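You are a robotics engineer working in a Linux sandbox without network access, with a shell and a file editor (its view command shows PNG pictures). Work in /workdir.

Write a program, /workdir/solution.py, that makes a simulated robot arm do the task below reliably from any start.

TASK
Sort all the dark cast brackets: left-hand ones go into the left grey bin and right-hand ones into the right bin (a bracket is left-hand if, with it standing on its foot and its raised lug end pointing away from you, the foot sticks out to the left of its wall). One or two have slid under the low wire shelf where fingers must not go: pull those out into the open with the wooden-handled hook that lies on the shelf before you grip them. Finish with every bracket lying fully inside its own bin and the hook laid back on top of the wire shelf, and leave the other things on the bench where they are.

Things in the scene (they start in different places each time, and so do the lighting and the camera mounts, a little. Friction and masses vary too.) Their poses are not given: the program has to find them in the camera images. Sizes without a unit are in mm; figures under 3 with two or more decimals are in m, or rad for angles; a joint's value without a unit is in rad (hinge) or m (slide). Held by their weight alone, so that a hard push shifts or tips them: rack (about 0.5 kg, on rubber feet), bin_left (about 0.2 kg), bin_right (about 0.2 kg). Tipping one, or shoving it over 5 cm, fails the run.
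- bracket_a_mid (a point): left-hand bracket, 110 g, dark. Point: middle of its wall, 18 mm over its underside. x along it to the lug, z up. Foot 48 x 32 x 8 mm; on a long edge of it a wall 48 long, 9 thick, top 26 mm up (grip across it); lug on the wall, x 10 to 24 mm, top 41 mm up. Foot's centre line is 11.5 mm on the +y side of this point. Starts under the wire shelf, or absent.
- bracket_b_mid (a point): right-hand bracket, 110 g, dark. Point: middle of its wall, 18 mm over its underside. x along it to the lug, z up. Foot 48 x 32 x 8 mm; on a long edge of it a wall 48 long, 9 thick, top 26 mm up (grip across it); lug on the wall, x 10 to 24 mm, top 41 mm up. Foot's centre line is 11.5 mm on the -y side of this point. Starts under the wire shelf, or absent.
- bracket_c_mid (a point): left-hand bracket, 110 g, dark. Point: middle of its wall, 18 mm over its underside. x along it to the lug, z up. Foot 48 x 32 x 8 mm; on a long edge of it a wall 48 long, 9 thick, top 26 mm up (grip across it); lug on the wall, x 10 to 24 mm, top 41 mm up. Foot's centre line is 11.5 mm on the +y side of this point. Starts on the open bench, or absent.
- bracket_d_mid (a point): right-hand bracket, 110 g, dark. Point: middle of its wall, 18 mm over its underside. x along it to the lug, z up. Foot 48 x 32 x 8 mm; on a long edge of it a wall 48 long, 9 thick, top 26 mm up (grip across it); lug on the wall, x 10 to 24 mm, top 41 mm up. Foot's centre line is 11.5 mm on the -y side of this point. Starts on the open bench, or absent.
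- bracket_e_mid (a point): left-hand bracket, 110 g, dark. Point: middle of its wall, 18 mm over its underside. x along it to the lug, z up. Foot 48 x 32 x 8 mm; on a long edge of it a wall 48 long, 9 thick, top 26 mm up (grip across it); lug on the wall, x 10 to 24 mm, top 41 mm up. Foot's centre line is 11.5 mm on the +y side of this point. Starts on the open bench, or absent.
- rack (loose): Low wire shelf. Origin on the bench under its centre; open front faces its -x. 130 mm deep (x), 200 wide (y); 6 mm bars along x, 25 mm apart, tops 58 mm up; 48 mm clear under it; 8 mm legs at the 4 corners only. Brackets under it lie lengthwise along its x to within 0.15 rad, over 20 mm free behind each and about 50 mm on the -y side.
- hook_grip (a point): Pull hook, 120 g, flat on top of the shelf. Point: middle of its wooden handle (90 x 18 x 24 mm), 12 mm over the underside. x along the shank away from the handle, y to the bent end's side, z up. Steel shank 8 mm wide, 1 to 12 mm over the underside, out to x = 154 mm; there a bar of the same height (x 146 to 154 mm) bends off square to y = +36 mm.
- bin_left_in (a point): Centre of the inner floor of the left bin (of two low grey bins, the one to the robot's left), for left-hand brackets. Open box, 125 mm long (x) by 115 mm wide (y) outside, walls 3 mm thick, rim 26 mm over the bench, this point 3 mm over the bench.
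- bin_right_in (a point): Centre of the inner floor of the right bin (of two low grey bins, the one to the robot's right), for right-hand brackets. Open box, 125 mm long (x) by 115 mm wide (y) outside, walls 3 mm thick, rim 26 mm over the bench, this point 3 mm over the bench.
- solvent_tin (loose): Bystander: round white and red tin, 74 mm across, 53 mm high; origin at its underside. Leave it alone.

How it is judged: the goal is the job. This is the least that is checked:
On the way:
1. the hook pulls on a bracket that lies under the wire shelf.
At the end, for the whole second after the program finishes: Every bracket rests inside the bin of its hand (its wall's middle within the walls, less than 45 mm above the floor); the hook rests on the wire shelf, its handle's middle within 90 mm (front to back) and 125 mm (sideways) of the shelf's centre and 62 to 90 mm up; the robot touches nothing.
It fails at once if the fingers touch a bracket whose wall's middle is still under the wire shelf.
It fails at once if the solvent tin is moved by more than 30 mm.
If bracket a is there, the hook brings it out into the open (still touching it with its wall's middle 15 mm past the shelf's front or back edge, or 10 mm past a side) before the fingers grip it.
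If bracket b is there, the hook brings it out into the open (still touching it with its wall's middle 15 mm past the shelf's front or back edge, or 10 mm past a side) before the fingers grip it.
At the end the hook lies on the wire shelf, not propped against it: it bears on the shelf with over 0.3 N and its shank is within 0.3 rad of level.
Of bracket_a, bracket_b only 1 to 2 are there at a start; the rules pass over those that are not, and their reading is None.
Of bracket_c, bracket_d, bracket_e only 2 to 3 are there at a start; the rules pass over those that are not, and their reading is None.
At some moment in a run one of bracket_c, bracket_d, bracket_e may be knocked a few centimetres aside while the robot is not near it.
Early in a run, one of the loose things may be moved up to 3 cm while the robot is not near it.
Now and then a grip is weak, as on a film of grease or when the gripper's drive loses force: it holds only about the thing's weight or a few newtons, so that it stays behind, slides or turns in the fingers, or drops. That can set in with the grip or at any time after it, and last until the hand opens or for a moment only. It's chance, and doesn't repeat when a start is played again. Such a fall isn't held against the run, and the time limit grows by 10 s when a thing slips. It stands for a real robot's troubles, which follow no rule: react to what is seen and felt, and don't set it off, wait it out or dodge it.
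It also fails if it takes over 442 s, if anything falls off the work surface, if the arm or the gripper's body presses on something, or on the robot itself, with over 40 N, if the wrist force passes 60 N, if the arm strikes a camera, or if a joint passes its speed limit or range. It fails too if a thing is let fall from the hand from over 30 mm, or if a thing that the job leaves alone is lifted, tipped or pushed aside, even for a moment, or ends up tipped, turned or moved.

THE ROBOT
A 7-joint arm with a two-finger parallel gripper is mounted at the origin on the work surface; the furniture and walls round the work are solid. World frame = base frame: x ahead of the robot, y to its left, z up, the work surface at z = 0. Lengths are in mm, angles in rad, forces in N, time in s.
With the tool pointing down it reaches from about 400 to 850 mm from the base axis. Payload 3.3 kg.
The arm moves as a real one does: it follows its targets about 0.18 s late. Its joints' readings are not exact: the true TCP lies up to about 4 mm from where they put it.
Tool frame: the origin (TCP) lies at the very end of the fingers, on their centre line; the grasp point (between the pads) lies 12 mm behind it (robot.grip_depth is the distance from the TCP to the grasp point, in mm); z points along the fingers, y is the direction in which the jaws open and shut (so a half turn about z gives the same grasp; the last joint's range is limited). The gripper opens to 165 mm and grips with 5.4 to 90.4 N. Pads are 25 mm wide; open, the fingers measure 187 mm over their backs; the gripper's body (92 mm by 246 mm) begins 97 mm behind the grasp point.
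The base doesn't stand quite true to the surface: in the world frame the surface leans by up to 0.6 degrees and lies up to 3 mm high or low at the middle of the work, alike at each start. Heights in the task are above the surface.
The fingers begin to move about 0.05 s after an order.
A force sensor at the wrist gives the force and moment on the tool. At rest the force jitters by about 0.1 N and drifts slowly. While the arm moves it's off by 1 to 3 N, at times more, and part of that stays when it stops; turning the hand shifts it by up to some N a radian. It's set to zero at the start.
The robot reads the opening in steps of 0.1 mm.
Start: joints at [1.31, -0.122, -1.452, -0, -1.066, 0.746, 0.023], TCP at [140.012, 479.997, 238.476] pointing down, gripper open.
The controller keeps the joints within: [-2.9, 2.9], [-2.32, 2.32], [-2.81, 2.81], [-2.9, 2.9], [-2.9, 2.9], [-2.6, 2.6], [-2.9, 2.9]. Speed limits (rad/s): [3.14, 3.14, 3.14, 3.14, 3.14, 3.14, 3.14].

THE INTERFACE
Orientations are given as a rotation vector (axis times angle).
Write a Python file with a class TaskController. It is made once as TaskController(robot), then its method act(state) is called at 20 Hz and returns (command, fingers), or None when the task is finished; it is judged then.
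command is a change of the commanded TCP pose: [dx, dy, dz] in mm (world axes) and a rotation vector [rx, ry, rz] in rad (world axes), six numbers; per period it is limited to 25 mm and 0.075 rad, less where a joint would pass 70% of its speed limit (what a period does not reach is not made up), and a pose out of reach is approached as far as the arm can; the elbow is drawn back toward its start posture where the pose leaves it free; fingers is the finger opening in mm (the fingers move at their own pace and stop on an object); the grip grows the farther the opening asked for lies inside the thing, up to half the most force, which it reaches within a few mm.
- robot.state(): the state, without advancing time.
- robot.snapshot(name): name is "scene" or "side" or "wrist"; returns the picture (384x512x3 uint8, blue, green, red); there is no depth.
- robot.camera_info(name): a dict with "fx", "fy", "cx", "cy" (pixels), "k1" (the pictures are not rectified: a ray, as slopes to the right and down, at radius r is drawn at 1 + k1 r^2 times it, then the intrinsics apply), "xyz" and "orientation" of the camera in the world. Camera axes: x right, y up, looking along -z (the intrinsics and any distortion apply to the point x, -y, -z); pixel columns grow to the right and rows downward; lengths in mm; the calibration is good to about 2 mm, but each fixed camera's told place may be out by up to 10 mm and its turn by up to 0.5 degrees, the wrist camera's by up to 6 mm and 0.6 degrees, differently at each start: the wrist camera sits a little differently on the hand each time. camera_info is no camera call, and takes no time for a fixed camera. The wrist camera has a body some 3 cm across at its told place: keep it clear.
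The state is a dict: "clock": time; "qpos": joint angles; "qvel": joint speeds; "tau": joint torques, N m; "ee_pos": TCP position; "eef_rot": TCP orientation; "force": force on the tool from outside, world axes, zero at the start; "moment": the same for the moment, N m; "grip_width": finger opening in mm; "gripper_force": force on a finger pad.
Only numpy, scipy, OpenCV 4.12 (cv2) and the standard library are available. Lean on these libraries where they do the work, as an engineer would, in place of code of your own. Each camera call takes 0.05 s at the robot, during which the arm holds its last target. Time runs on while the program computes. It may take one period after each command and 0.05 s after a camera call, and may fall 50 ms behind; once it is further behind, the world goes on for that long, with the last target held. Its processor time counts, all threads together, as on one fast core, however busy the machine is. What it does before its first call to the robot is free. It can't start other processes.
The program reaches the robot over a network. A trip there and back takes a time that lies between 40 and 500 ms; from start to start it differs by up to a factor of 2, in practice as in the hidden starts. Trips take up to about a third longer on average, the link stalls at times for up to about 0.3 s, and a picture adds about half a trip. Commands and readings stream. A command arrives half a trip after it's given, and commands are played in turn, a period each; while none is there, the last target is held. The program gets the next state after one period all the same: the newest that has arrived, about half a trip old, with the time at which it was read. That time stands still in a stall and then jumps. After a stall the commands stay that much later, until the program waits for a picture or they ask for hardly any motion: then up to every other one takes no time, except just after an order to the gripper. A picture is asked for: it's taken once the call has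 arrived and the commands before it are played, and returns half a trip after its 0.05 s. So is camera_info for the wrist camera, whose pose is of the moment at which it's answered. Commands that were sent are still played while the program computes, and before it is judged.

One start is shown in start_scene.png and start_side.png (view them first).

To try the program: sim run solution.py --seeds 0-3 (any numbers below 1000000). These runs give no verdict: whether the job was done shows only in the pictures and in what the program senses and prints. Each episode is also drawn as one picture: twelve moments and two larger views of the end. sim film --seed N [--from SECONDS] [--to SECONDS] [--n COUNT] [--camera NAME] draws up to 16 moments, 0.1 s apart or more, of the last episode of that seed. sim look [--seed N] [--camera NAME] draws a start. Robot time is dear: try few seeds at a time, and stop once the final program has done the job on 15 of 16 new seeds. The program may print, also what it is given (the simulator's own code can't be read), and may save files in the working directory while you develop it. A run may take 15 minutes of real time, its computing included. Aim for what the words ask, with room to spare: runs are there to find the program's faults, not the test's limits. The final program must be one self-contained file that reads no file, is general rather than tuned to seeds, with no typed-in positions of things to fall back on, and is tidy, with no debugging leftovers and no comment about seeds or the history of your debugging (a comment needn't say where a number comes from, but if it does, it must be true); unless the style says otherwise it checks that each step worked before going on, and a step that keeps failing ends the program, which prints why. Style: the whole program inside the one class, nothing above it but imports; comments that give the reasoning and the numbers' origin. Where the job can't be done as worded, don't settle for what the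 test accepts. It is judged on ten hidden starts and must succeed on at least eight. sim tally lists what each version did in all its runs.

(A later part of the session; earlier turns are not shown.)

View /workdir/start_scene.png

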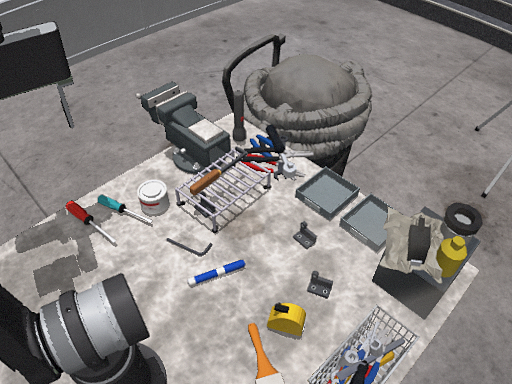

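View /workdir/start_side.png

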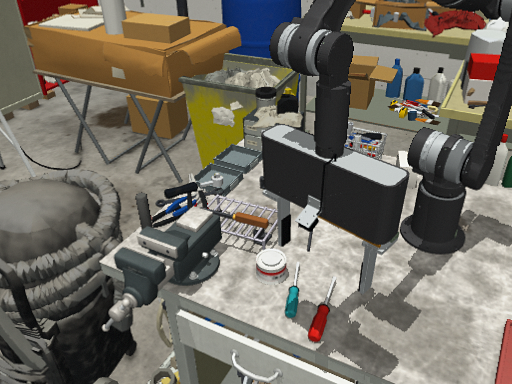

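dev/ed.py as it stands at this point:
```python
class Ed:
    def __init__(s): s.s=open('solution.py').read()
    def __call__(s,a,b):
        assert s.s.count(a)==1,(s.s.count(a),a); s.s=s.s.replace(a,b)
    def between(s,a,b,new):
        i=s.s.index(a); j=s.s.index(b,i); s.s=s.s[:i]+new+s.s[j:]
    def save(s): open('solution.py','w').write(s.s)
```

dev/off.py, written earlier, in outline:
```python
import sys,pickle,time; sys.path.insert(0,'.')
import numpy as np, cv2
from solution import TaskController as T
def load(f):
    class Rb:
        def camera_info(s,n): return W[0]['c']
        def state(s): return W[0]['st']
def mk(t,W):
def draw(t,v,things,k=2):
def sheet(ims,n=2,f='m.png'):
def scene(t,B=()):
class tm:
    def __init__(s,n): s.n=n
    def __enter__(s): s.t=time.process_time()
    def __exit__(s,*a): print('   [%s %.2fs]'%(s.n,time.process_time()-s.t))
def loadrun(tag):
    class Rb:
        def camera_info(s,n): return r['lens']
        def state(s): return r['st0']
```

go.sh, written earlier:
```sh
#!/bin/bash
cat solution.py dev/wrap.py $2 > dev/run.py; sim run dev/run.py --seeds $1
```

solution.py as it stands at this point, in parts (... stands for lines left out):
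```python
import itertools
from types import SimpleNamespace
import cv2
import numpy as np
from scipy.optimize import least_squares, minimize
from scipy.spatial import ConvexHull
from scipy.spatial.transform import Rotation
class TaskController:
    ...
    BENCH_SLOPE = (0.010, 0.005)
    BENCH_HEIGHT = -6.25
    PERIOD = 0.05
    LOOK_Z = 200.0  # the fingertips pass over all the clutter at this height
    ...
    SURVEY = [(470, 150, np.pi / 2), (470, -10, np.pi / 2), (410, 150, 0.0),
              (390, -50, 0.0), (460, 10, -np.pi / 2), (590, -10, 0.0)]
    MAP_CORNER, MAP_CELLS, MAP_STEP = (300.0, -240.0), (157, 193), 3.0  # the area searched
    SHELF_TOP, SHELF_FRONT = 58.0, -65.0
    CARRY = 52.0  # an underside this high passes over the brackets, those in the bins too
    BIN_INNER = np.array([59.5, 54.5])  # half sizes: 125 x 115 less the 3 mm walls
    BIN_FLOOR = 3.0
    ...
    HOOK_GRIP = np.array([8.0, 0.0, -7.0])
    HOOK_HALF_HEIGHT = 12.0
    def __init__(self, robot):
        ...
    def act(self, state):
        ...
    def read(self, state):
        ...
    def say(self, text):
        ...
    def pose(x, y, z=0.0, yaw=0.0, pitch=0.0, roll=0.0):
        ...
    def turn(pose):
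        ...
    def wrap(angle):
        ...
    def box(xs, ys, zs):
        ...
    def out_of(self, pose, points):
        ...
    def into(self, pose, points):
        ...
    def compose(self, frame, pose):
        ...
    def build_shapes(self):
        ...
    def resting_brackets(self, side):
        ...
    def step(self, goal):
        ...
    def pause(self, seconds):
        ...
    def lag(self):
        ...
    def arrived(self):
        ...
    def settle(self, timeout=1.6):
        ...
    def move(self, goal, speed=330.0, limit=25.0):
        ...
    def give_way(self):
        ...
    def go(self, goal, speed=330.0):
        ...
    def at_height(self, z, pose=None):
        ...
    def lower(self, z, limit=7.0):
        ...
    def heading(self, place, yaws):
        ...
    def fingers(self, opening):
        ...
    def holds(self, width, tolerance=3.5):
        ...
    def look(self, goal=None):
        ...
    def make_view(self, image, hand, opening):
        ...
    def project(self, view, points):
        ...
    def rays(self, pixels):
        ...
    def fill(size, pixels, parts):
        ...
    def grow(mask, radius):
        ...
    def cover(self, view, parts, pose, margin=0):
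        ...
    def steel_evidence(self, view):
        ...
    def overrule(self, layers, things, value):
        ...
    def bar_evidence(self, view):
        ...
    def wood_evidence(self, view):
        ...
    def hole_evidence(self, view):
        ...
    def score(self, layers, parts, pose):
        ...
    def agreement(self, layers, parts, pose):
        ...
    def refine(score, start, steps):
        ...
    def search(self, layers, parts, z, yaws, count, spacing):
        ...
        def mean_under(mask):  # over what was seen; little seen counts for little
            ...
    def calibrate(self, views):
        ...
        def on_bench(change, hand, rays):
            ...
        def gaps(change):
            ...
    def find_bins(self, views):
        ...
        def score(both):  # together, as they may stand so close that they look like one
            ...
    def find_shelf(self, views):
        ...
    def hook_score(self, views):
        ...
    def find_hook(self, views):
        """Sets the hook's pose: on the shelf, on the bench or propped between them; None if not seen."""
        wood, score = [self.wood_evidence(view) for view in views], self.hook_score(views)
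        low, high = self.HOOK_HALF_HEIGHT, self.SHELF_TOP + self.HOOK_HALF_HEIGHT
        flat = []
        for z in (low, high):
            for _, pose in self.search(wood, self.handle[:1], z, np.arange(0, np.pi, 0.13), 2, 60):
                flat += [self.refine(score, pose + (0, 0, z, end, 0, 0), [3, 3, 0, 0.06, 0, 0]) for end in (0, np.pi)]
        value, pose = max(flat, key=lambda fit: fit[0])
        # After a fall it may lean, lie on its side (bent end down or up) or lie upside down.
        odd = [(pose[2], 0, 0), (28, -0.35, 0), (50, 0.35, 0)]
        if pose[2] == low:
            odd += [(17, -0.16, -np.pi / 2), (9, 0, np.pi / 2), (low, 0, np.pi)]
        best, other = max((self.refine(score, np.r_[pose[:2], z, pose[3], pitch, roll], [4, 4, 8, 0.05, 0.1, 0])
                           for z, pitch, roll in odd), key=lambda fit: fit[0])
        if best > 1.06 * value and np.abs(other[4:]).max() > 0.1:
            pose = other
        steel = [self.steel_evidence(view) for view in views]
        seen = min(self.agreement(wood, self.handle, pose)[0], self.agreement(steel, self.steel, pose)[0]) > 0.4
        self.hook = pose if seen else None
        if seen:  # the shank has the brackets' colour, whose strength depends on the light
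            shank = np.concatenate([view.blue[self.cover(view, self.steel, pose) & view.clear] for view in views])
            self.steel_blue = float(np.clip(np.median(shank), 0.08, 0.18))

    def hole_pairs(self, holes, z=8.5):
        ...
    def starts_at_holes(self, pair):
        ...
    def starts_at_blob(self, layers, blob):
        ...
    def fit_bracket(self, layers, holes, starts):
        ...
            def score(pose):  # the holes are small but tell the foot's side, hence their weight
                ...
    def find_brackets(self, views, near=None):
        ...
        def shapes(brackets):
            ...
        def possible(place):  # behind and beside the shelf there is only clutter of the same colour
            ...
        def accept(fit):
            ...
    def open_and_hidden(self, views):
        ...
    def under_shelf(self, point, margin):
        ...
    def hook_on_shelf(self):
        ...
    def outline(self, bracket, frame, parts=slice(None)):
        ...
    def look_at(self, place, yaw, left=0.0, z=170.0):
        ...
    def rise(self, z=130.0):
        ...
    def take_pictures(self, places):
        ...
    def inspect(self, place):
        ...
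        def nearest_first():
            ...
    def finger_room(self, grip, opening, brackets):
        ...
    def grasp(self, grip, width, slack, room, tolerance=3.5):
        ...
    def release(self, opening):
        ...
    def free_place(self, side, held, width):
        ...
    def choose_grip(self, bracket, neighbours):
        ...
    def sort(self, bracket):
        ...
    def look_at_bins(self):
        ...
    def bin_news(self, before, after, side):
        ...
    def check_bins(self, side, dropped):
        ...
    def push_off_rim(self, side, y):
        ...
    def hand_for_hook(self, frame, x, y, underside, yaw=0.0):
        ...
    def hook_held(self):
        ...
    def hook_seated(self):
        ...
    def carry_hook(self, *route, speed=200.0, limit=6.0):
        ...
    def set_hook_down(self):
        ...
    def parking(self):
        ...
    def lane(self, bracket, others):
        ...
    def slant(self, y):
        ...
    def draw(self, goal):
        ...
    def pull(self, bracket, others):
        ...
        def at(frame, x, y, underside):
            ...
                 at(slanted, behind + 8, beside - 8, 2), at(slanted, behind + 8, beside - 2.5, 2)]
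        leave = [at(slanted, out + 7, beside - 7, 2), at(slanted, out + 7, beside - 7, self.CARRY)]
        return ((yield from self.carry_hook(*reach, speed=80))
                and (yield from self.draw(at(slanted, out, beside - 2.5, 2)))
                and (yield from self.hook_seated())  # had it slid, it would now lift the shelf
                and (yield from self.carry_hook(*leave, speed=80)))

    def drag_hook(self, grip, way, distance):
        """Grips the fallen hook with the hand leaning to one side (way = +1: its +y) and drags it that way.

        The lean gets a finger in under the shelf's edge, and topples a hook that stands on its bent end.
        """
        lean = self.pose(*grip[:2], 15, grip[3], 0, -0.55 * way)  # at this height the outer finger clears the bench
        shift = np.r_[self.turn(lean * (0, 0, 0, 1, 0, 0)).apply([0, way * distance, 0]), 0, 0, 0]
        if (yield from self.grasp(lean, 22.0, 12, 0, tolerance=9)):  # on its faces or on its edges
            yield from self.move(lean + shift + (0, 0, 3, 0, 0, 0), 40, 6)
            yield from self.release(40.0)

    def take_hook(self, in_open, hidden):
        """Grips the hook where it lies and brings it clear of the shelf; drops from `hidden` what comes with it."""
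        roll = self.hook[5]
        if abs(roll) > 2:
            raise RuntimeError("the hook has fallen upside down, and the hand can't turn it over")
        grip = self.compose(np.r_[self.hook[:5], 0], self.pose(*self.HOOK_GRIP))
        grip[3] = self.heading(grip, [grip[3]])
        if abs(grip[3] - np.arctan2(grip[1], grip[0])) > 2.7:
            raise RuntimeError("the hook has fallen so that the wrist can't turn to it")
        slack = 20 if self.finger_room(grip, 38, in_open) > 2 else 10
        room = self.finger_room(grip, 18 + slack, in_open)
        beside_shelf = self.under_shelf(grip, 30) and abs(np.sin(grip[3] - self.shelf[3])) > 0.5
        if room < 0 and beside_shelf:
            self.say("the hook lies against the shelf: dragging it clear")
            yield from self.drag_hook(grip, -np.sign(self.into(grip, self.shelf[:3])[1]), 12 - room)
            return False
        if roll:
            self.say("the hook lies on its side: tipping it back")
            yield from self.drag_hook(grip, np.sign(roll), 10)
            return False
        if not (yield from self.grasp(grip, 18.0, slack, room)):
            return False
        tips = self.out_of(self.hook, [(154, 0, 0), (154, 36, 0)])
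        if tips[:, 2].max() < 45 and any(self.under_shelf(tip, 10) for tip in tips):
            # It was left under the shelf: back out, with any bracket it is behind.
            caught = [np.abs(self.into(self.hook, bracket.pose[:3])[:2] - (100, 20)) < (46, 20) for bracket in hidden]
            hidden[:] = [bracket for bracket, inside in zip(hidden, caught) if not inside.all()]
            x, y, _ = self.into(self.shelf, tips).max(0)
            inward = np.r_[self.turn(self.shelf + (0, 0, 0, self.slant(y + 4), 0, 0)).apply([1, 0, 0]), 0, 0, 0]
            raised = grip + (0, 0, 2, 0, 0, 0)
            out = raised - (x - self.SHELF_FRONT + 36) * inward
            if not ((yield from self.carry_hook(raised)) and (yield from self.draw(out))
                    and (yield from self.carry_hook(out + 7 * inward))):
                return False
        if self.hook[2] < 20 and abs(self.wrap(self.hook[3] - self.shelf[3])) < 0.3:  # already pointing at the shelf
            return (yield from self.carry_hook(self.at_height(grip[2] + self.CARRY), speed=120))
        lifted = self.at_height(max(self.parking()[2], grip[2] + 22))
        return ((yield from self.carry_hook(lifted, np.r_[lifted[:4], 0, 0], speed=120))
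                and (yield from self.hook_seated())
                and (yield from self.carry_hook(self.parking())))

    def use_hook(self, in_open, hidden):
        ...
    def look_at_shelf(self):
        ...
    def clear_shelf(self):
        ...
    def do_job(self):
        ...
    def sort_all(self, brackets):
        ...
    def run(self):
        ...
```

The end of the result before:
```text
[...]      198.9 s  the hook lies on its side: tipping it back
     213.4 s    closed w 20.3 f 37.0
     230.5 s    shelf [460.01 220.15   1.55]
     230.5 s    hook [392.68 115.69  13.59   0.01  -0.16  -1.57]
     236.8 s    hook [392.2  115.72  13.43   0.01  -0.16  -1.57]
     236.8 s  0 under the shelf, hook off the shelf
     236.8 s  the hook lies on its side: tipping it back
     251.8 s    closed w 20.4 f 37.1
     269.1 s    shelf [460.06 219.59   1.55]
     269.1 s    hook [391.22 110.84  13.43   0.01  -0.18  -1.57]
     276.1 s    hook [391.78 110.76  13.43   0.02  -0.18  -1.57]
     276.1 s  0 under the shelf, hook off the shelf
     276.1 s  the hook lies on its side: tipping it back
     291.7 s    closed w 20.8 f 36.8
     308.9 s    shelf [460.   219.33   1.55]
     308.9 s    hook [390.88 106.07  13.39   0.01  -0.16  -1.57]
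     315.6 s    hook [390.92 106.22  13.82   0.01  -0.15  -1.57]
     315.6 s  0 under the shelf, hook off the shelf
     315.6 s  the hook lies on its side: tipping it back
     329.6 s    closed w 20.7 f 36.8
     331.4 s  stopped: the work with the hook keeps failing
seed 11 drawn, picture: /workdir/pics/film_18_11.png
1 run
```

```bash
cd /workdir; python3 - <<'E'
import sys; sys.path.insert(0,'dev')
from ed import Ed
rep=Ed()
rep.between("    def drag_hook(","    def take_hook",'''    def drag_hook_clear(self, grip, room):
        """Frees a hook that fell too near the shelf, by leaning the hand so that a finger gets in under the edge."""
        away = -np.sign(self.into(grip, self.shelf[:3])[1])
        lean = self.pose(*grip[:2], 15, grip[3], 0, -0.55 * away)  # at this height the outer finger clears the bench
        shift = np.r_[self.turn(lean * (0, 0, 0, 1, 0, 0)).apply([0, away * (20 - room), 0]), 0, 0, 0]
        if (yield from self.grasp(lean, 22.0, 12, room, tolerance=9)):  # on its faces or on its edges
            yield from self.move(lean + shift + (0, 0, 3, 0, 0, 0), 40, 6)
            yield from self.release(40.0)

    def right_hook(self, grip, roll, room):
        """Takes a hook that lies on its side to the open bench and tilts it until it drops flat."""
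        if (yield from self.grasp(grip + (0, 0, 2, 0, 0, 0), 24.0, 14, room)):
            # High enough for a bent end that hangs down; placed so that the tilted gripper clears the shelf.
            spot = self.hand_for_hook(self.shelf, self.SHELF_FRONT - 160 - 30 * np.sign(roll), 55, 90, -np.pi / 2)
            tilted = spot - (0, 0, 25, 0, 0, 0.85 * np.sign(roll))
            if (yield from self.carry_hook(self.at_height(spot[2]), spot, tilted)):
                yield from self.lower(26.0)  # the gripper's body is then 6 mm over the bench
                yield from self.release(40.0)

''')
rep("self.drag_hook(grip, -np.sign(self.into(grip, self.shelf[:3])[1]), 12 - room)","self.drag_hook_clear(grip, room)")
rep('''tipping it back")
            yield from self.drag_hook(grip, np.sign(roll), 10)''','''turning it back")
            yield from self.right_hook(grip, roll, room)''')
rep("0.85 * np.sign(roll))","0.8 * np.sign(roll))")
rep("self.lower(26.0)  # the gripper's body is then 6 mm over the bench","self.lower(28.0)  # the gripper's body is then 15 mm over the bench")
rep("tilted = spot - (0, 0, 25, 0, 0,","tilted = spot - (0, 0, 45, 0, 0,")
rep.save()
E
dev/go.sh 11 dev/fb.py; cp data/r6212.pkl data/rfb.pkl
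```

```text
seed 11: ran (164.04 s, 12.07 s of it while the program computed)
  peaks (forces smoothed over 0.04 s; joint_speed as a share of its limit): {'wrist_N': 6.36, 'joint_speed': 0.53}
  printed:
    tag 6212 [138.98893064 479.55763905 235.86530477]
    mount [4.5 1.6 0.2] [11.  -1.4  4.2]
      25.6 s    shelf [459.9  220.17   1.55]
      25.6 s    hook [401.2  208.18  70.     6.08   0.     0.  ]
      25.6 s  2 in the open, 1 under the shelf
      39.9 s  bracket at [543. -10.]: left-hand, standing (fit 0.83, lead 211)
      62.8 s  1 in the left bin
      72.5 s  bracket at [ 412. -115.]: left-hand, standing (fit 0.83, lead 206)
      97.0 s  2 in the left bin
     107.2 s    shelf [460.2  219.66   1.55]
     107.2 s    hook [401.31 207.8   70.     6.09   0.     0.  ]
     107.2 s  1 under the shelf, hook on the shelf
     120.1 s  pulling out the bracket at [488. 231.]
     120.1 s    in shelf: [-13.5 -38.9] [34.7 -6.7] side 0 in 0.82 lead 101
     137.0 s    draw force span [1.1 1.2 1.1]
     143.2 s    ** DROP at [401.9 126.6  85.   -0.    0.    0. ]
     143.9 s  the hook slipped from the fingers
     154.3 s    shelf [459.97 220.5    1.55]
     154.3 s    hook None
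     161.1 s    hook None
     161.1 s  stopped: the hook is nowhere to be seen
seed 11 drawn, picture: /workdir/pics/film_19_11.png
1 run
```

```bash
cd /workdir; python3 - <<'E'
import sys; sys.path.insert(0,'dev')
from off import *
t,V,r=loadrun('fb'); t.find_bins(V[5:6]); t.find_shelf(V[:6]); t.find_hook(V[:6])
vs=[v for v in V if 145<v.t<225]; t.find_shelf(vs)
ag=t.agreement
def a(l,p,pose): o=ag(l,p,pose); print(pose,o); t.last=pose; return o
t.agreement=a; t.find_hook(vs)
sheet([draw(t,v,[(t.handle+t.steel,t.last,(0,255,0))])[:500,100:850] for v in vs],2)
E
```

View /workdir/m.png

```text
[394.91 152.11  11.74   0.3    0.02   3.14] [np.float64(0.33744023538065465), np.float64(-1.0)]
[394.91 152.11  11.74   0.3    0.02   3.14] [np.float64(0.8584150938619307), np.float64(-0.5018464339695128)]
```

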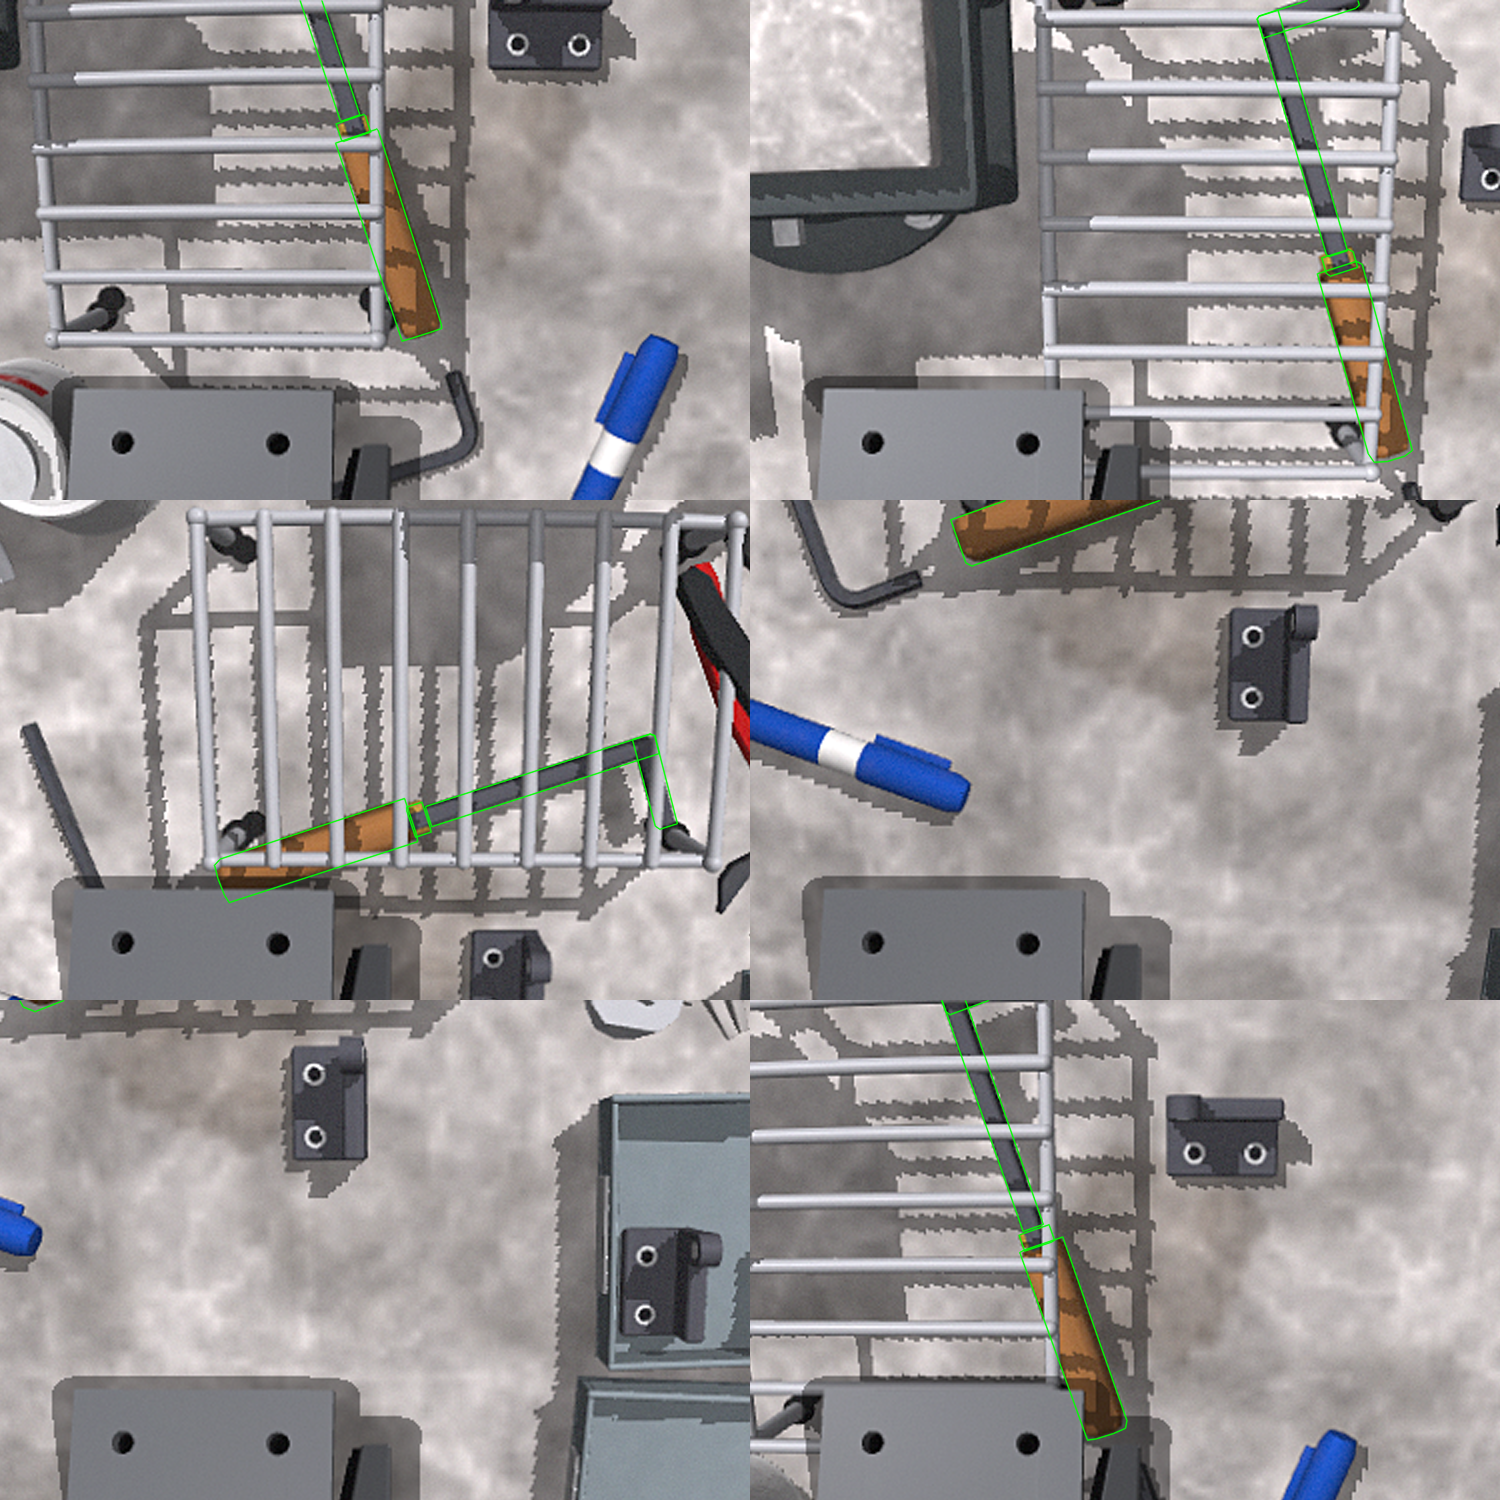

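```bash
cd /workdir; sed -i 's/self.steel, pose)\[0\]) > 0.4/self.steel, pose)[0]) > 0.25/' solution.py; cat > dev/fc.py <<'E'
_W=TaskController
class TaskController(_W):
    n=0
    def take_hook(s,a,b):
        r=yield from super().take_hook(a,b)
        if r and s.n==0:
            s.n=1; p=s.parking()+(0,-25,0,0,0,0)
            yield from s.go(p); yield from s.go(p+(0,0,-20,0,0,-1.1)); yield from s.settle(); yield from s.release(60); s.say('** dropped on side'); return False
        return r
E
dev/go.sh 0 dev/fc.py
```

```text
seed 0: stopped at 96.84 s: the arm or the gripper's body pressed on something with over 40 N (gripper body/arm wrist3 on rack_c7) (96.84 s, 7.36 s of it while the program computed)
  peaks (forces smoothed over 0.04 s; joint_speed as a share of its limit): {'wrist_N': 43.4, 'joint_speed': 0.56}
  printed:
    tag 7369 [138.98909379 479.55881872 235.86102989]
    mount [ 1.2  4.5 -3.7] [-7.8 -5.7 -0.1]
      22.1 s    shelf [467.25 213.59   1.55]
      22.1 s    hook [409.2  228.14  70.     0.04   0.     0.  ]
      22.1 s  2 in the open, 1 under the shelf
      33.1 s  bracket at [503. -24.]: left-hand, standing (fit 0.79, lead 213)
      50.6 s  1 in the left bin
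      56.7 s  bracket at [ 349. -106.]: right-hand, standing (fit 0.78, lead 165)
      74.9 s  1 in the right bin
      83.9 s    shelf [467.27 213.82   1.55]
      83.9 s    hook [409.53 228.02  70.     0.04   0.     0.  ]
      83.9 s  1 under the shelf, hook on the shelf
seed 0 drawn, picture: /workdir/pics/film_20_0.png
1 run
```

```bash
cd /workdir; sim film --seed 0 --from 52 --to 67 --n 12 --camera wrist
```

View /workdir/pics/part_11_0.png

```text
picture: /workdir/pics/part_11_0.png
```

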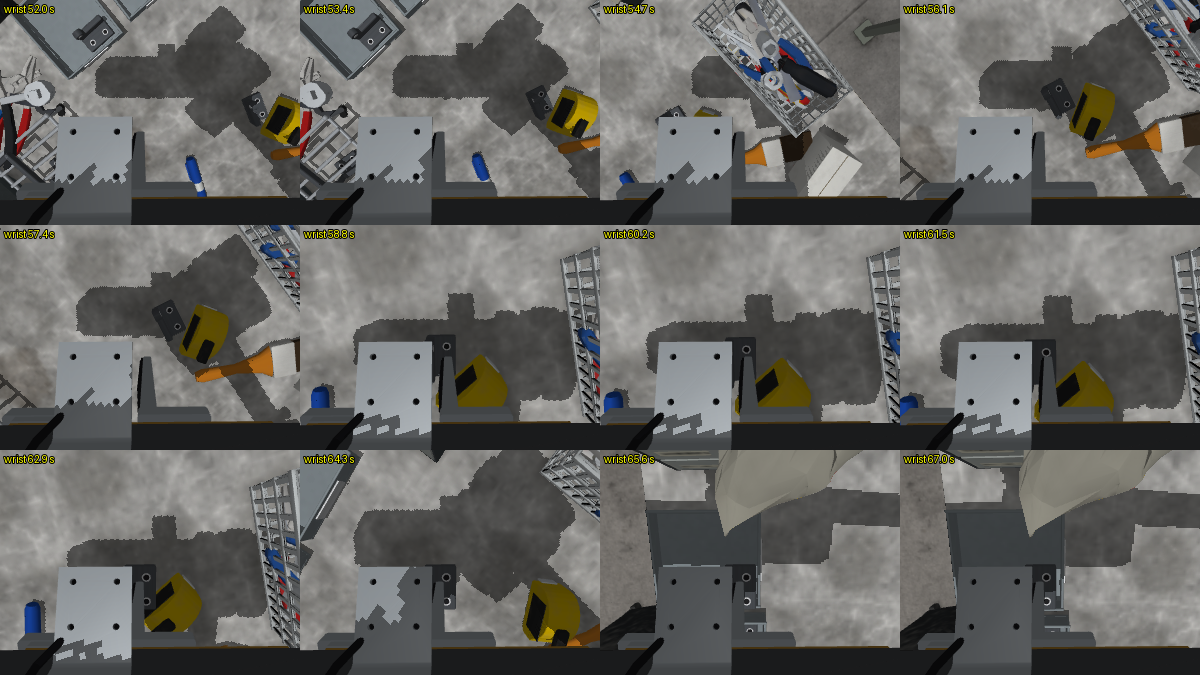

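```bash
cd /workdir && wc -l solution.py && sed -n 1,420p solution.py
```

```bash
cd /workdir && sed -n 420,800p solution.py
```

```bash
cd /workdir && sed -n 800,1250p solution.py; cat dev/go.sh dev/wrap.py dev/off.py
```

```text
1124 solution.py
import itertools
from types import SimpleNamespace

import cv2
import numpy as np
from scipy.optimize import least_squares, minimize
from scipy.spatial import ConvexHull
from scipy.spatial.transform import Rotation


class TaskController:
    """Sorts the brackets by hand, fetching those under the wire shelf with the hook.

    Everything is found with the wrist camera, by fitting the outlines of the
    given shapes to the pictures' colour, which shadows leave unchanged.

    A pose is (x, y, z, yaw, pitch, roll) in mm and rad, in the bench's frame
    (z = 0 on the surface). The hand's frame has its origin at the TCP, z up,
    y along the jaws' travel and x toward the wrist camera. A shape is a list
    of convex parts, each given by its corners. The job is a generator that
    yields one command per period.
    """

    # The bench as the joint readings place it, measured by touching it at three
    # points: slopes along x and y, and height under the base. It is alike at each start.
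    BENCH_SLOPE = (0.010, 0.005)
    BENCH_HEIGHT = -6.25
    PERIOD = 0.05
    LOOK_Z = 200.0  # the fingertips pass over all the clutter at this height
    # Hand places (x, y, yaw) whose pictures together cover the bench within reach.
    # They overlap at different yaws, which is what calibrates the camera's mount.
    SURVEY = [(470, 150, np.pi / 2), (470, -10, np.pi / 2), (410, 150, 0.0),
              (390, -50, 0.0), (460, 10, -np.pi / 2), (590, -10, 0.0)]
    MAP_CORNER, MAP_CELLS, MAP_STEP = (300.0, -240.0), (157, 193), 3.0  # the area searched
    SHELF_TOP, SHELF_FRONT = 58.0, -65.0
    CARRY = 52.0  # an underside this high passes over the brackets, those in the bins too
    BIN_INNER = np.array([59.5, 54.5])  # half sizes: 125 x 115 less the 3 mm walls
    BIN_FLOOR = 3.0
    # Where the TCP goes in the hook's frame: fingertips 5 mm over the underside, and as
    # near the hook's weight as still lets the bent end reach behind the deepest bracket.
    HOOK_GRIP = np.array([8.0, 0.0, -7.0])
    HOOK_HALF_HEIGHT = 12.0

    def __init__(self, robot):
        cv2.setNumThreads(1)  # all threads' time counts
        self.robot = robot
        self.build_shapes()
        self.bench_origin = np.array([0.0, 0.0, self.BENCH_HEIGHT])
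        self.bench_rot = Rotation.from_rotvec([self.BENCH_SLOPE[1], -self.BENCH_SLOPE[0], 0.0])
        self.flip = Rotation.from_euler("y", np.pi)  # between the hand's and the tool's axes
        self.lens = robot.camera_info("wrist")
        state = robot.state()
        to_hand = (Rotation.from_rotvec(state["eef_rot"]) * self.flip).inv()
        self.mount_pos = to_hand.apply(self.lens["xyz"] - state["ee_pos"])
        self.mount_rot = to_hand * Rotation.from_rotvec(self.lens["orientation"])
        self.force = np.zeros(3)
        self.read(state)
        self.target = self.hand.copy()
        self.opening = 10.0  # nearly shut, the fingers hide least of the picture
        self.too_dark, self.bench_blue, self.steel_blue = 40.0, 0.0, 0.12  # all are measured in the first pictures
        self.shelf = self.hook = self.bins = self.bins_view = None
        self.sorted = [0, 0]  # counts for the left and the right bin
        self.standing_in_bins, self.lying_in_bins = [], []  # poses of what takes up room there
        self.blocked = []  # grips at which the fingers landed on something
        self.job = self.run()

    def act(self, state):
        self.read(state)
        return next(self.job, None)

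    def read(self, state):
        self.state = state
        self.force = 0.6 * self.force + 0.4 * state["force"]  # evens out the spikes while moving
        to_bench = self.bench_rot.inv()
        turn = to_bench * Rotation.from_rotvec(state["eef_rot"]) * self.flip
        self.hand = np.r_[to_bench.apply(state["ee_pos"] - self.bench_origin), turn.as_euler("ZYX")]

    def say(self, text):
        print(f"{self.state['clock']:6.1f} s  {text}")

    # ------------------------------------------------------------------ geometry

    @staticmethod
    def pose(x, y, z=0.0, yaw=0.0, pitch=0.0, roll=0.0):
        return np.array([x, y, z, yaw, pitch, roll], float)

    @staticmethod
    def turn(pose):
        return Rotation.from_euler("ZYX", pose[3:])

    @staticmethod
    def wrap(angle):
        return (angle + np.pi) % (2 * np.pi) - np.pi

    @staticmethod
    def box(xs, ys, zs):
        return np.array(list(itertools.product(xs, ys, zs)), float)

    def out_of(self, pose, points):
        """Points given in the frame of a pose, in the bench's frame."""
        return np.asarray(points, float) @ self.turn(pose).as_matrix().T + pose[:3]

    def into(self, pose, points):
        return (np.asarray(points, float) - pose[:3]) @ self.turn(pose).as_matrix()

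    def compose(self, frame, pose):
        return np.r_[self.out_of(frame, pose[:3]), (self.turn(frame) * self.turn(pose)).as_euler("ZYX")]

    def build_shapes(self):
        """Sizes are the task's; the roundings and the shelf's rails are as the camera shows them."""
        box = self.box
        self.bin_shape = [box((-62.5, 62.5), (-57.5, 57.5), (0, 26))]
        self.bars = [np.vstack([box((-65, 65), (y - 3, y + 3), [55]), box((-65, 65), [y], (52, 58))])
                     for y in np.linspace(-100, 100, 9)]
        self.bars += [box((x - 3, x + 3), (-100, 100), (50, 55)) for x in (-62, 62)]
        self.legs = [box((x - 6, x + 6), (y - 6, y + 6), (0, 52)) for x in (-61, 61) for y in (-96, 96)]
        self.handle = [np.vstack([box((-44, 44), (-9, 9), (-6, 6)), box((-43, 43), (-4, 4), (-12, 12))]),
                       box((44, 51), (-6, 6), (-10, 0))]
        self.steel = [box((52, 154), (-4, 4), (-9, -2)), box((146, 154), (-4, 36), (-9, -2))]
        self.plate = box((10, 57), (-12.5, 20.5), [110])
        self.bracket_models = [model for side in (0, 1) for model in self.resting_brackets(side)]

    def resting_brackets(self, side):
        """The ways a left-hand (0) or right-hand (1) bracket can rest, standing on its foot first.

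        One that slipped from the fingers may have toppled. Each model has its
        origin on the bench under the centre of mass.
        """
        sign = 1 - 2 * side
        foot = self.box((-24, 24), (-4.5 * sign, 27.5 * sign), (0, 8))
        wall = self.box((-24, 24), (-4.5, 4.5), (0, 26))
        arc = [(17 + 7 * np.cos(a), y, 34 + 7 * np.sin(a)) for a in np.linspace(0, np.pi, 5) for y in (-4.5, 4.5)]
        lug = np.vstack([self.box((10, 24), (-4.5, 4.5), [26]), arc])
        holes = [np.array([(x + 2.4 * np.cos(a), 17.5 * sign + 2.4 * np.sin(a), 8.5)
                           for a in np.arange(6) * np.pi / 3]) for x in (-13, 13)]
        centre = np.array([1.5, 6.4 * sign, 11.5])  # from the three blocks' volumes
        # Directions that can face down: the foot, the wall's back, either end, and the
        # two planes through the foot's outer edge and the top of the lug or of the wall.
        corners = np.vstack([foot, wall, lug])
        faces = ConvexHull(corners).equations[:, :3]
        slopes = [faces[np.argmax(faces @ d)] for d in ([0, 0.82 * sign, 0.57], [-0.3, 0.6 * sign, 0.75])]
        for down in [(0, 0, -1), (0, -sign, 0), (1, 0, 0), (-1, 0, 0), *slopes]:
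            tip = Rotation.align_vectors([[0, 0, -1]], [down])[0]
            lift = [0, 0, -tip.apply(corners - centre)[:, 2].min()]
            parts = [tip.apply(part - centre) + lift for part in (foot, wall, lug, *holes)]
            # Grips, the better first, as (point between the pads, jaws' direction, width, TCP height).
            end_to_end = ((0, 9 * sign, 12.5), (1, 0, 0), 48.0, 5.0)
            if down[2] == -1:  # across the wall 5 mm over the foot, or across the lug over a bin's rim
                holds = [((-2, 0, 0), (0, 1, 0), 9.0, 13.0), ((15, 0, 0), (0, 1, 0), 9.0, 28.5), end_to_end]
            elif abs(down[0]) == 1:  # on end: across the wall or the foot, clear of the other
                holds = [((0, 0, 24), (0, 1, 0), 9.0, 22.0), ((0, 21 * sign, 4), (0, 0, 1), 8.0, 22.0)]
            elif down[2] == 0:  # on its back: across the upright foot
                holds = [((0, 0, 4), (0, 0, 1), 8.0, 14.0), end_to_end]
            else:  # corner up
                holds = [end_to_end]
            grips = []
            for point, jaws, width, z in holds:
                (x, y, _), (dx, dy, _) = tip.apply(point - centre), tip.apply(jaws)
                grips.append((self.pose(x, y, z, np.arctan2(dy, dx) - np.pi / 2), width))
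            yield SimpleNamespace(side=side, standing=down[2] == -1, parts=parts[:3], holes=parts[3:], grips=grips)

    # -------------------------------------------------------------------- motion

    def step(self, goal):
        """The command that takes the commanded pose to the goal."""
        shift = self.bench_rot.apply(goal[:3] - self.target[:3])
        spin = self.bench_rot.apply((self.turn(goal) * self.turn(self.target).inv()).as_rotvec())
        self.target = np.array(goal, float)
        return np.r_[shift, spin], self.opening

    def pause(self, seconds):
        for _ in range(round(seconds / self.PERIOD)):
            yield self.step(self.target)

    def lag(self):
        """The pose read less the pose commanded."""
        error = self.hand - self.target
        return np.r_[error[:3], self.wrap(error[3:])]

    def arrived(self):
        error = self.lag()
        return np.linalg.norm(error[:3]) < 0.7 and np.abs(error[3:]).max() < 0.005

    def settle(self, timeout=1.6):
        """Waits until the readings show the arm at its target; False if it doesn't get there."""
        for _ in range(round(timeout / self.PERIOD)):
            if self.arrived():
                return True
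            yield self.step(self.target)
        return self.arrived()

    def move(self, goal, speed=330.0, limit=25.0):
        """A smooth straight move; False if it was cut short by a new force over the limit."""
        start, delta, rest = self.target, goal - self.target, self.force
        # The smooth step peaks at 1.5 times its mean speed; 1.35 rad/s stays under the cap per period.
        seconds = 1.5 * max(np.linalg.norm(delta[:3]) / speed, np.linalg.norm(delta[3:]) / 1.35, 0.2)
        for u in np.linspace(0, 1, int(seconds / self.PERIOD) + 2)[1:]:
            yield self.step(start + delta * u * u * (3 - 2 * u))
            if np.linalg.norm(self.force - rest) > limit and np.linalg.norm(self.force) > np.linalg.norm(rest):
                yield from self.give_way()
                return False
        return True

    def give_way(self):
        """Takes back the commands that had run ahead of the arm when it met something."""
        start, delta = self.target, self.lag()
        count = int(max(np.linalg.norm(delta[:3]) / 15, np.linalg.norm(delta[3:]) / 0.06)) + 1
        for u in np.linspace(0, 1, count + 1)[1:]:
            yield self.step(start + delta * u)
        yield from self.settle()

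    def go(self, goal, speed=330.0):
        """A move through what should be free space."""
        if not (yield from self.move(goal, speed)):
            raise RuntimeError("the hand ran into something")

    def at_height(self, z, pose=None):
        """The pose (by default the commanded one) moved along the fingers to height z."""
        pose = self.target if pose is None else pose
        axis = self.turn(pose).apply([0, 0, 1])
        return np.r_[pose[:3] + axis * (z - pose[2]) / axis[2], pose[3:]]

    def lower(self, z, limit=7.0):
        """Feels its way down to z; returns the height at which it stops.

        The readings are up to half a second old, so the command may lead them by
        5 mm at most: at the arm's measured 6 N/mm that bounds the force to 30 N.
        """
        yield from self.settle()
        rest, waited = self.state["force"][2], 0
        while self.hand[2] > z + 0.4 and waited < 30:
            if self.state["force"][2] - rest > limit:
                yield from self.give_way()
                break
            height = min(self.target[2], max(z, self.target[2] - 1.5, self.hand[2] - 5.0))
            waited = waited + 1 if height > self.target[2] - 0.02 else 0
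            yield self.step(self.at_height(height))
        return self.hand[2]

    def heading(self, place, yaws):
        """Of the yaws (give or take full turns) within the last joint's range, the nearest."""
        azimuth = np.arctan2(place[1], place[0])  # that joint is about centred at this yaw
        turns = self.wrap(np.asarray(yaws) - azimuth)
        allowed = azimuth + turns[np.abs(turns) <= max(2.5, np.abs(turns).min())]
        return allowed[np.argmin(np.abs(allowed - self.target[3]))]

    def fingers(self, opening):
        """Gives the order and waits until the fingers have stopped."""
        self.opening = opening
        before, steady = self.state["grip_width"], 0
        last = before
        for _ in range(50):
            yield self.step(self.target)
            width = self.state["grip_width"]
            steady = steady + 1 if abs(width - last) < 0.3 and abs(width - before) > 1.0 else 0
            last = width
            if abs(width - opening) < 1.0 or steady >= 8:
                break

    def holds(self, width, tolerance=3.5):
        return abs(self.state["grip_width"] - width) < tolerance

    # -------------------------------------------------------------------- camera

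    def look(self, goal=None):
        """Goes to the pose, and returns a picture taken there at rest."""
        if goal is not None:
            yield from self.go(goal)
        yield from self.pause(0.45)  # the arm lags its targets; the picture waits for these periods
        for _ in range(3):
            image = self.robot.snapshot("wrist")
            self.read(self.robot.state())
            if np.abs(self.state["qvel"]).max() < 0.015 and self.arrived():
                break
            yield from self.settle()
        else:  # at rest, but short of a pose out of reach
            self.target = self.target + self.lag()
        return self.make_view(image, self.hand, self.state["grip_width"])

    def make_view(self, image, hand, opening):
        log = np.log(image.astype(np.float32) + 2)
        blur = lambda plane: cv2.GaussianBlur(plane, (0, 0), 1.0)
        view = SimpleNamespace(image=image, hand=hand, opening=opening,
                               pos=self.out_of(hand, self.mount_pos),
                               rot=(self.turn(hand) * self.mount_rot).as_matrix(),
                               blue=blur(log[..., 0] - log[..., 2]) - self.bench_blue,
                               green=blur(log[..., 1] - log[..., 2]))
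        fingers = [self.box((-15, 15), (s * opening / 2, s * (opening / 2 + 13)), (0, 100)) for s in (-1, 1)]
        view.clear = ~self.cover(view, [self.plate, *fingers], hand, 10)
        view.clear[305:] = False  # the gripper's body and the fingers' slides
        view.clear[270:, :110] = False  # its cable
        return view

    def project(self, view, points):
        local = (points - view.pos) @ view.rot
        slopes = local[:, :2] / local[:, 2:] * (-1, 1)
        # Far outside the picture the distortion formula would fold points back into it.
        slopes *= 1 + self.lens["k1"] * np.minimum((slopes ** 2).sum(1, keepdims=True), 1.5)
        return slopes * (self.lens["fx"], self.lens["fy"]) + (self.lens["cx"], self.lens["cy"])

    def rays(self, pixels):
        """Directions of pixels in the camera's frame."""
        lens = self.lens
        matrix = np.array([[lens["fx"], 0, lens["cx"]], [0, lens["fy"], lens["cy"]], [0, 0, 1]])
        slopes = cv2.undistortPoints(pixels[:, None], matrix, np.array([lens["k1"], 0, 0, 0]))[:, 0]
        return np.c_[slopes * (1, -1), -np.ones(len(slopes))]

    @staticmethod
    def fill(size, pixels, parts):
        """Mask of the parts, whose corners' pixels are listed one part after another."""
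        mask, first = np.zeros(size, np.uint8), 0
        pixels = np.round(pixels * 16).astype(np.int32)
        for part in parts:
            cv2.fillConvexPoly(mask, cv2.convexHull(pixels[first:first + len(part)]), 1, shift=4)
            first += len(part)
        return mask

    @staticmethod
    def grow(mask, radius):
        return cv2.dilate(mask, cv2.getStructuringElement(cv2.MORPH_ELLIPSE, (2 * radius + 1,) * 2))

    def cover(self, view, parts, pose, margin=0):
        """The pixels that a shape covers."""
        pixels = self.project(view, self.out_of(pose, np.vstack(parts)))
        return self.grow(self.fill(view.blue.shape, pixels, parts), margin) > 0

    # Evidence runs from -1 (not this material) to +1 (this material); 0 is "can't tell".
    # It rests on log(blue / red) over the bench's, which in the pictures is about
    # 0.05 to 0.1 for the bars, 0.1 to 0.2 for brackets, shank and bins, and -0.6 to -0.9 for wood.

    def steel_evidence(self, view):
        evidence = np.clip((view.blue / self.steel_blue - 0.38) / 0.2, -1, 1)
        # Faces turned from the lamp can lose their colour, but are darker than any shadow on the bench.
        dark = (1 - view.image[..., 1] / np.float32(self.too_dark)) / 0.12
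        evidence = np.maximum(evidence, np.clip(dark, -1, 0.6))
        evidence[np.abs(view.blue) > 0.45] = -1  # coloured plastic, wood
        return view, evidence * view.clear

    def overrule(self, layers, things, value):
        """The same evidence, but with this value where the things, as (shape, pose), show."""
        parts = [self.out_of(pose, part) for shape, pose in things if pose is not None for part in shape]
        if not parts:
            return layers
        return [(view, np.where(self.cover(view, parts, np.zeros(6), 2), np.float32(value), evidence))
                for view, evidence in layers]

    def bar_evidence(self, view):
        evidence = np.clip((view.blue - 0.028) / 0.02, -1, 1)
        evidence[(np.abs(view.blue) > 0.15) | (view.image[..., 1] < 45)] = 0  # things lying over the bars
        return view, evidence * view.clear

    def wood_evidence(self, view):
        wood = (view.blue < -2.3 * self.steel_blue) & (view.green > -0.9)  # red things have less green
        return view, (wood.astype(np.float32) * 2 - 1) * view.clear

    def hole_evidence(self, view):
        """The foot's two holes: dark spots in a bright ring of 3.6 mm radius."""
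        grey = np.log(view.image[..., 1].astype(np.float32) + 4)
        depth = cv2.morphologyEx(grey, cv2.MORPH_BLACKHAT, cv2.getStructuringElement(cv2.MORPH_ELLIPSE, (11, 11)))
        radius = np.hypot(*np.mgrid[-12:13, -12:13]) * view.pos[2] / self.lens["fx"]  # in mm on the bench
        ring, beyond = np.abs(radius - 3.6) < 0.7, np.abs(radius - 6.0) < 0.7
        ringed = cv2.filter2D(grey, -1, ring / ring.sum() - beyond / beyond.sum()) > 0.3
        return view, np.clip((depth - 0.7) / 0.5, 0, 1) * self.grow(ringed.astype(np.uint8), 2) * view.clear

    def score(self, layers, parts, pose):
        """The evidence summed over a shape's outline in each picture."""
        points, total = self.out_of(pose, np.vstack(parts)), 0.0
        for view, evidence in layers:
            pixels = self.project(view, points)
            left, top = np.maximum(pixels.min(0), 0).astype(int)
            right, bottom = np.maximum(pixels.max(0) + 2, 0).astype(int)
            window = evidence[top:bottom, left:right]
            if window.size:
                total += (window * self.fill(window.shape, pixels - (left, top), parts)).sum()
        return total

    def agreement(self, layers, parts, pose):
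        """Mean evidence inside the outline (1 at best) and in a band round it (-1 at best)."""
        inside, around = [], []
        for view, evidence in layers:
            mask = self.cover(view, parts, pose).astype(np.uint8)
            inside.append(evidence[mask > 0])
            around.append(evidence[self.grow(mask, 7) > self.grow(mask, 2)])
        return [values.sum() / max(np.count_nonzero(values), 400)
                for values in (np.concatenate(inside), np.concatenate(around))]

    @staticmethod
    def refine(score, start, steps):
        """Climbs the score over the entries of start whose step isn't 0; returns (score, values)."""
        axes = np.diag(steps)[np.flatnonzero(steps)]
        count = len(axes)
        simplex = np.vstack([np.zeros(count), np.eye(count)])
        best = minimize(lambda u: -score(start + u @ axes), simplex[0], method="Nelder-Mead",
                        options=dict(initial_simplex=simplex, xatol=0.06, fatol=np.inf, maxfev=60 * count))
        return -best.fun, start + best.x @ axes

    def search(self, layers, parts, z, yaws, count, spacing):
        """Likely poses of a flat-lying shape, as (contrast up to 2, pose), from a map at height z."""
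        cells = np.indices(self.MAP_CELLS).reshape(2, -1).T
        points = np.c_[cells * self.MAP_STEP + self.MAP_CORNER, np.full(len(cells), z)]
        total = weight = 0
        for view, evidence in layers:
            pixels = self.project(view, points).astype(np.float32).reshape(*self.MAP_CELLS, 2)
            seen = cv2.remap(evidence, pixels, None, cv2.INTER_LINEAR)
            total, weight = total + seen, weight + (seen != 0)
        chart = np.dstack([total, weight]).astype(np.float32)

        def mean_under(mask):  # over what was seen; little seen counts for little
            sums = cv2.filter2D(chart, -1, mask / mask.sum(), borderType=cv2.BORDER_CONSTANT)
            return (sums[..., 0] / np.maximum(sums[..., 1], 0.6)).ravel()

        corners, responses = np.vstack(parts), []
        radius = int(np.linalg.norm(corners[:, :2], axis=1).max() / self.MAP_STEP) + 5
        for yaw in yaws:
            pixels = self.out_of(self.pose(0, 0, 0, yaw), corners)[:, 1::-1] / self.MAP_STEP + radius
            inside = self.fill((2 * radius + 1,) * 2, pixels, parts)
            responses.append(mean_under(inside) - mean_under(self.grow(inside, 4) - self.grow(inside, 1)))
        best, which, found = np.max(responses, 0), np.argmax(responses, 0), []
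        for _ in range(count):
            k = np.argmax(best)
```

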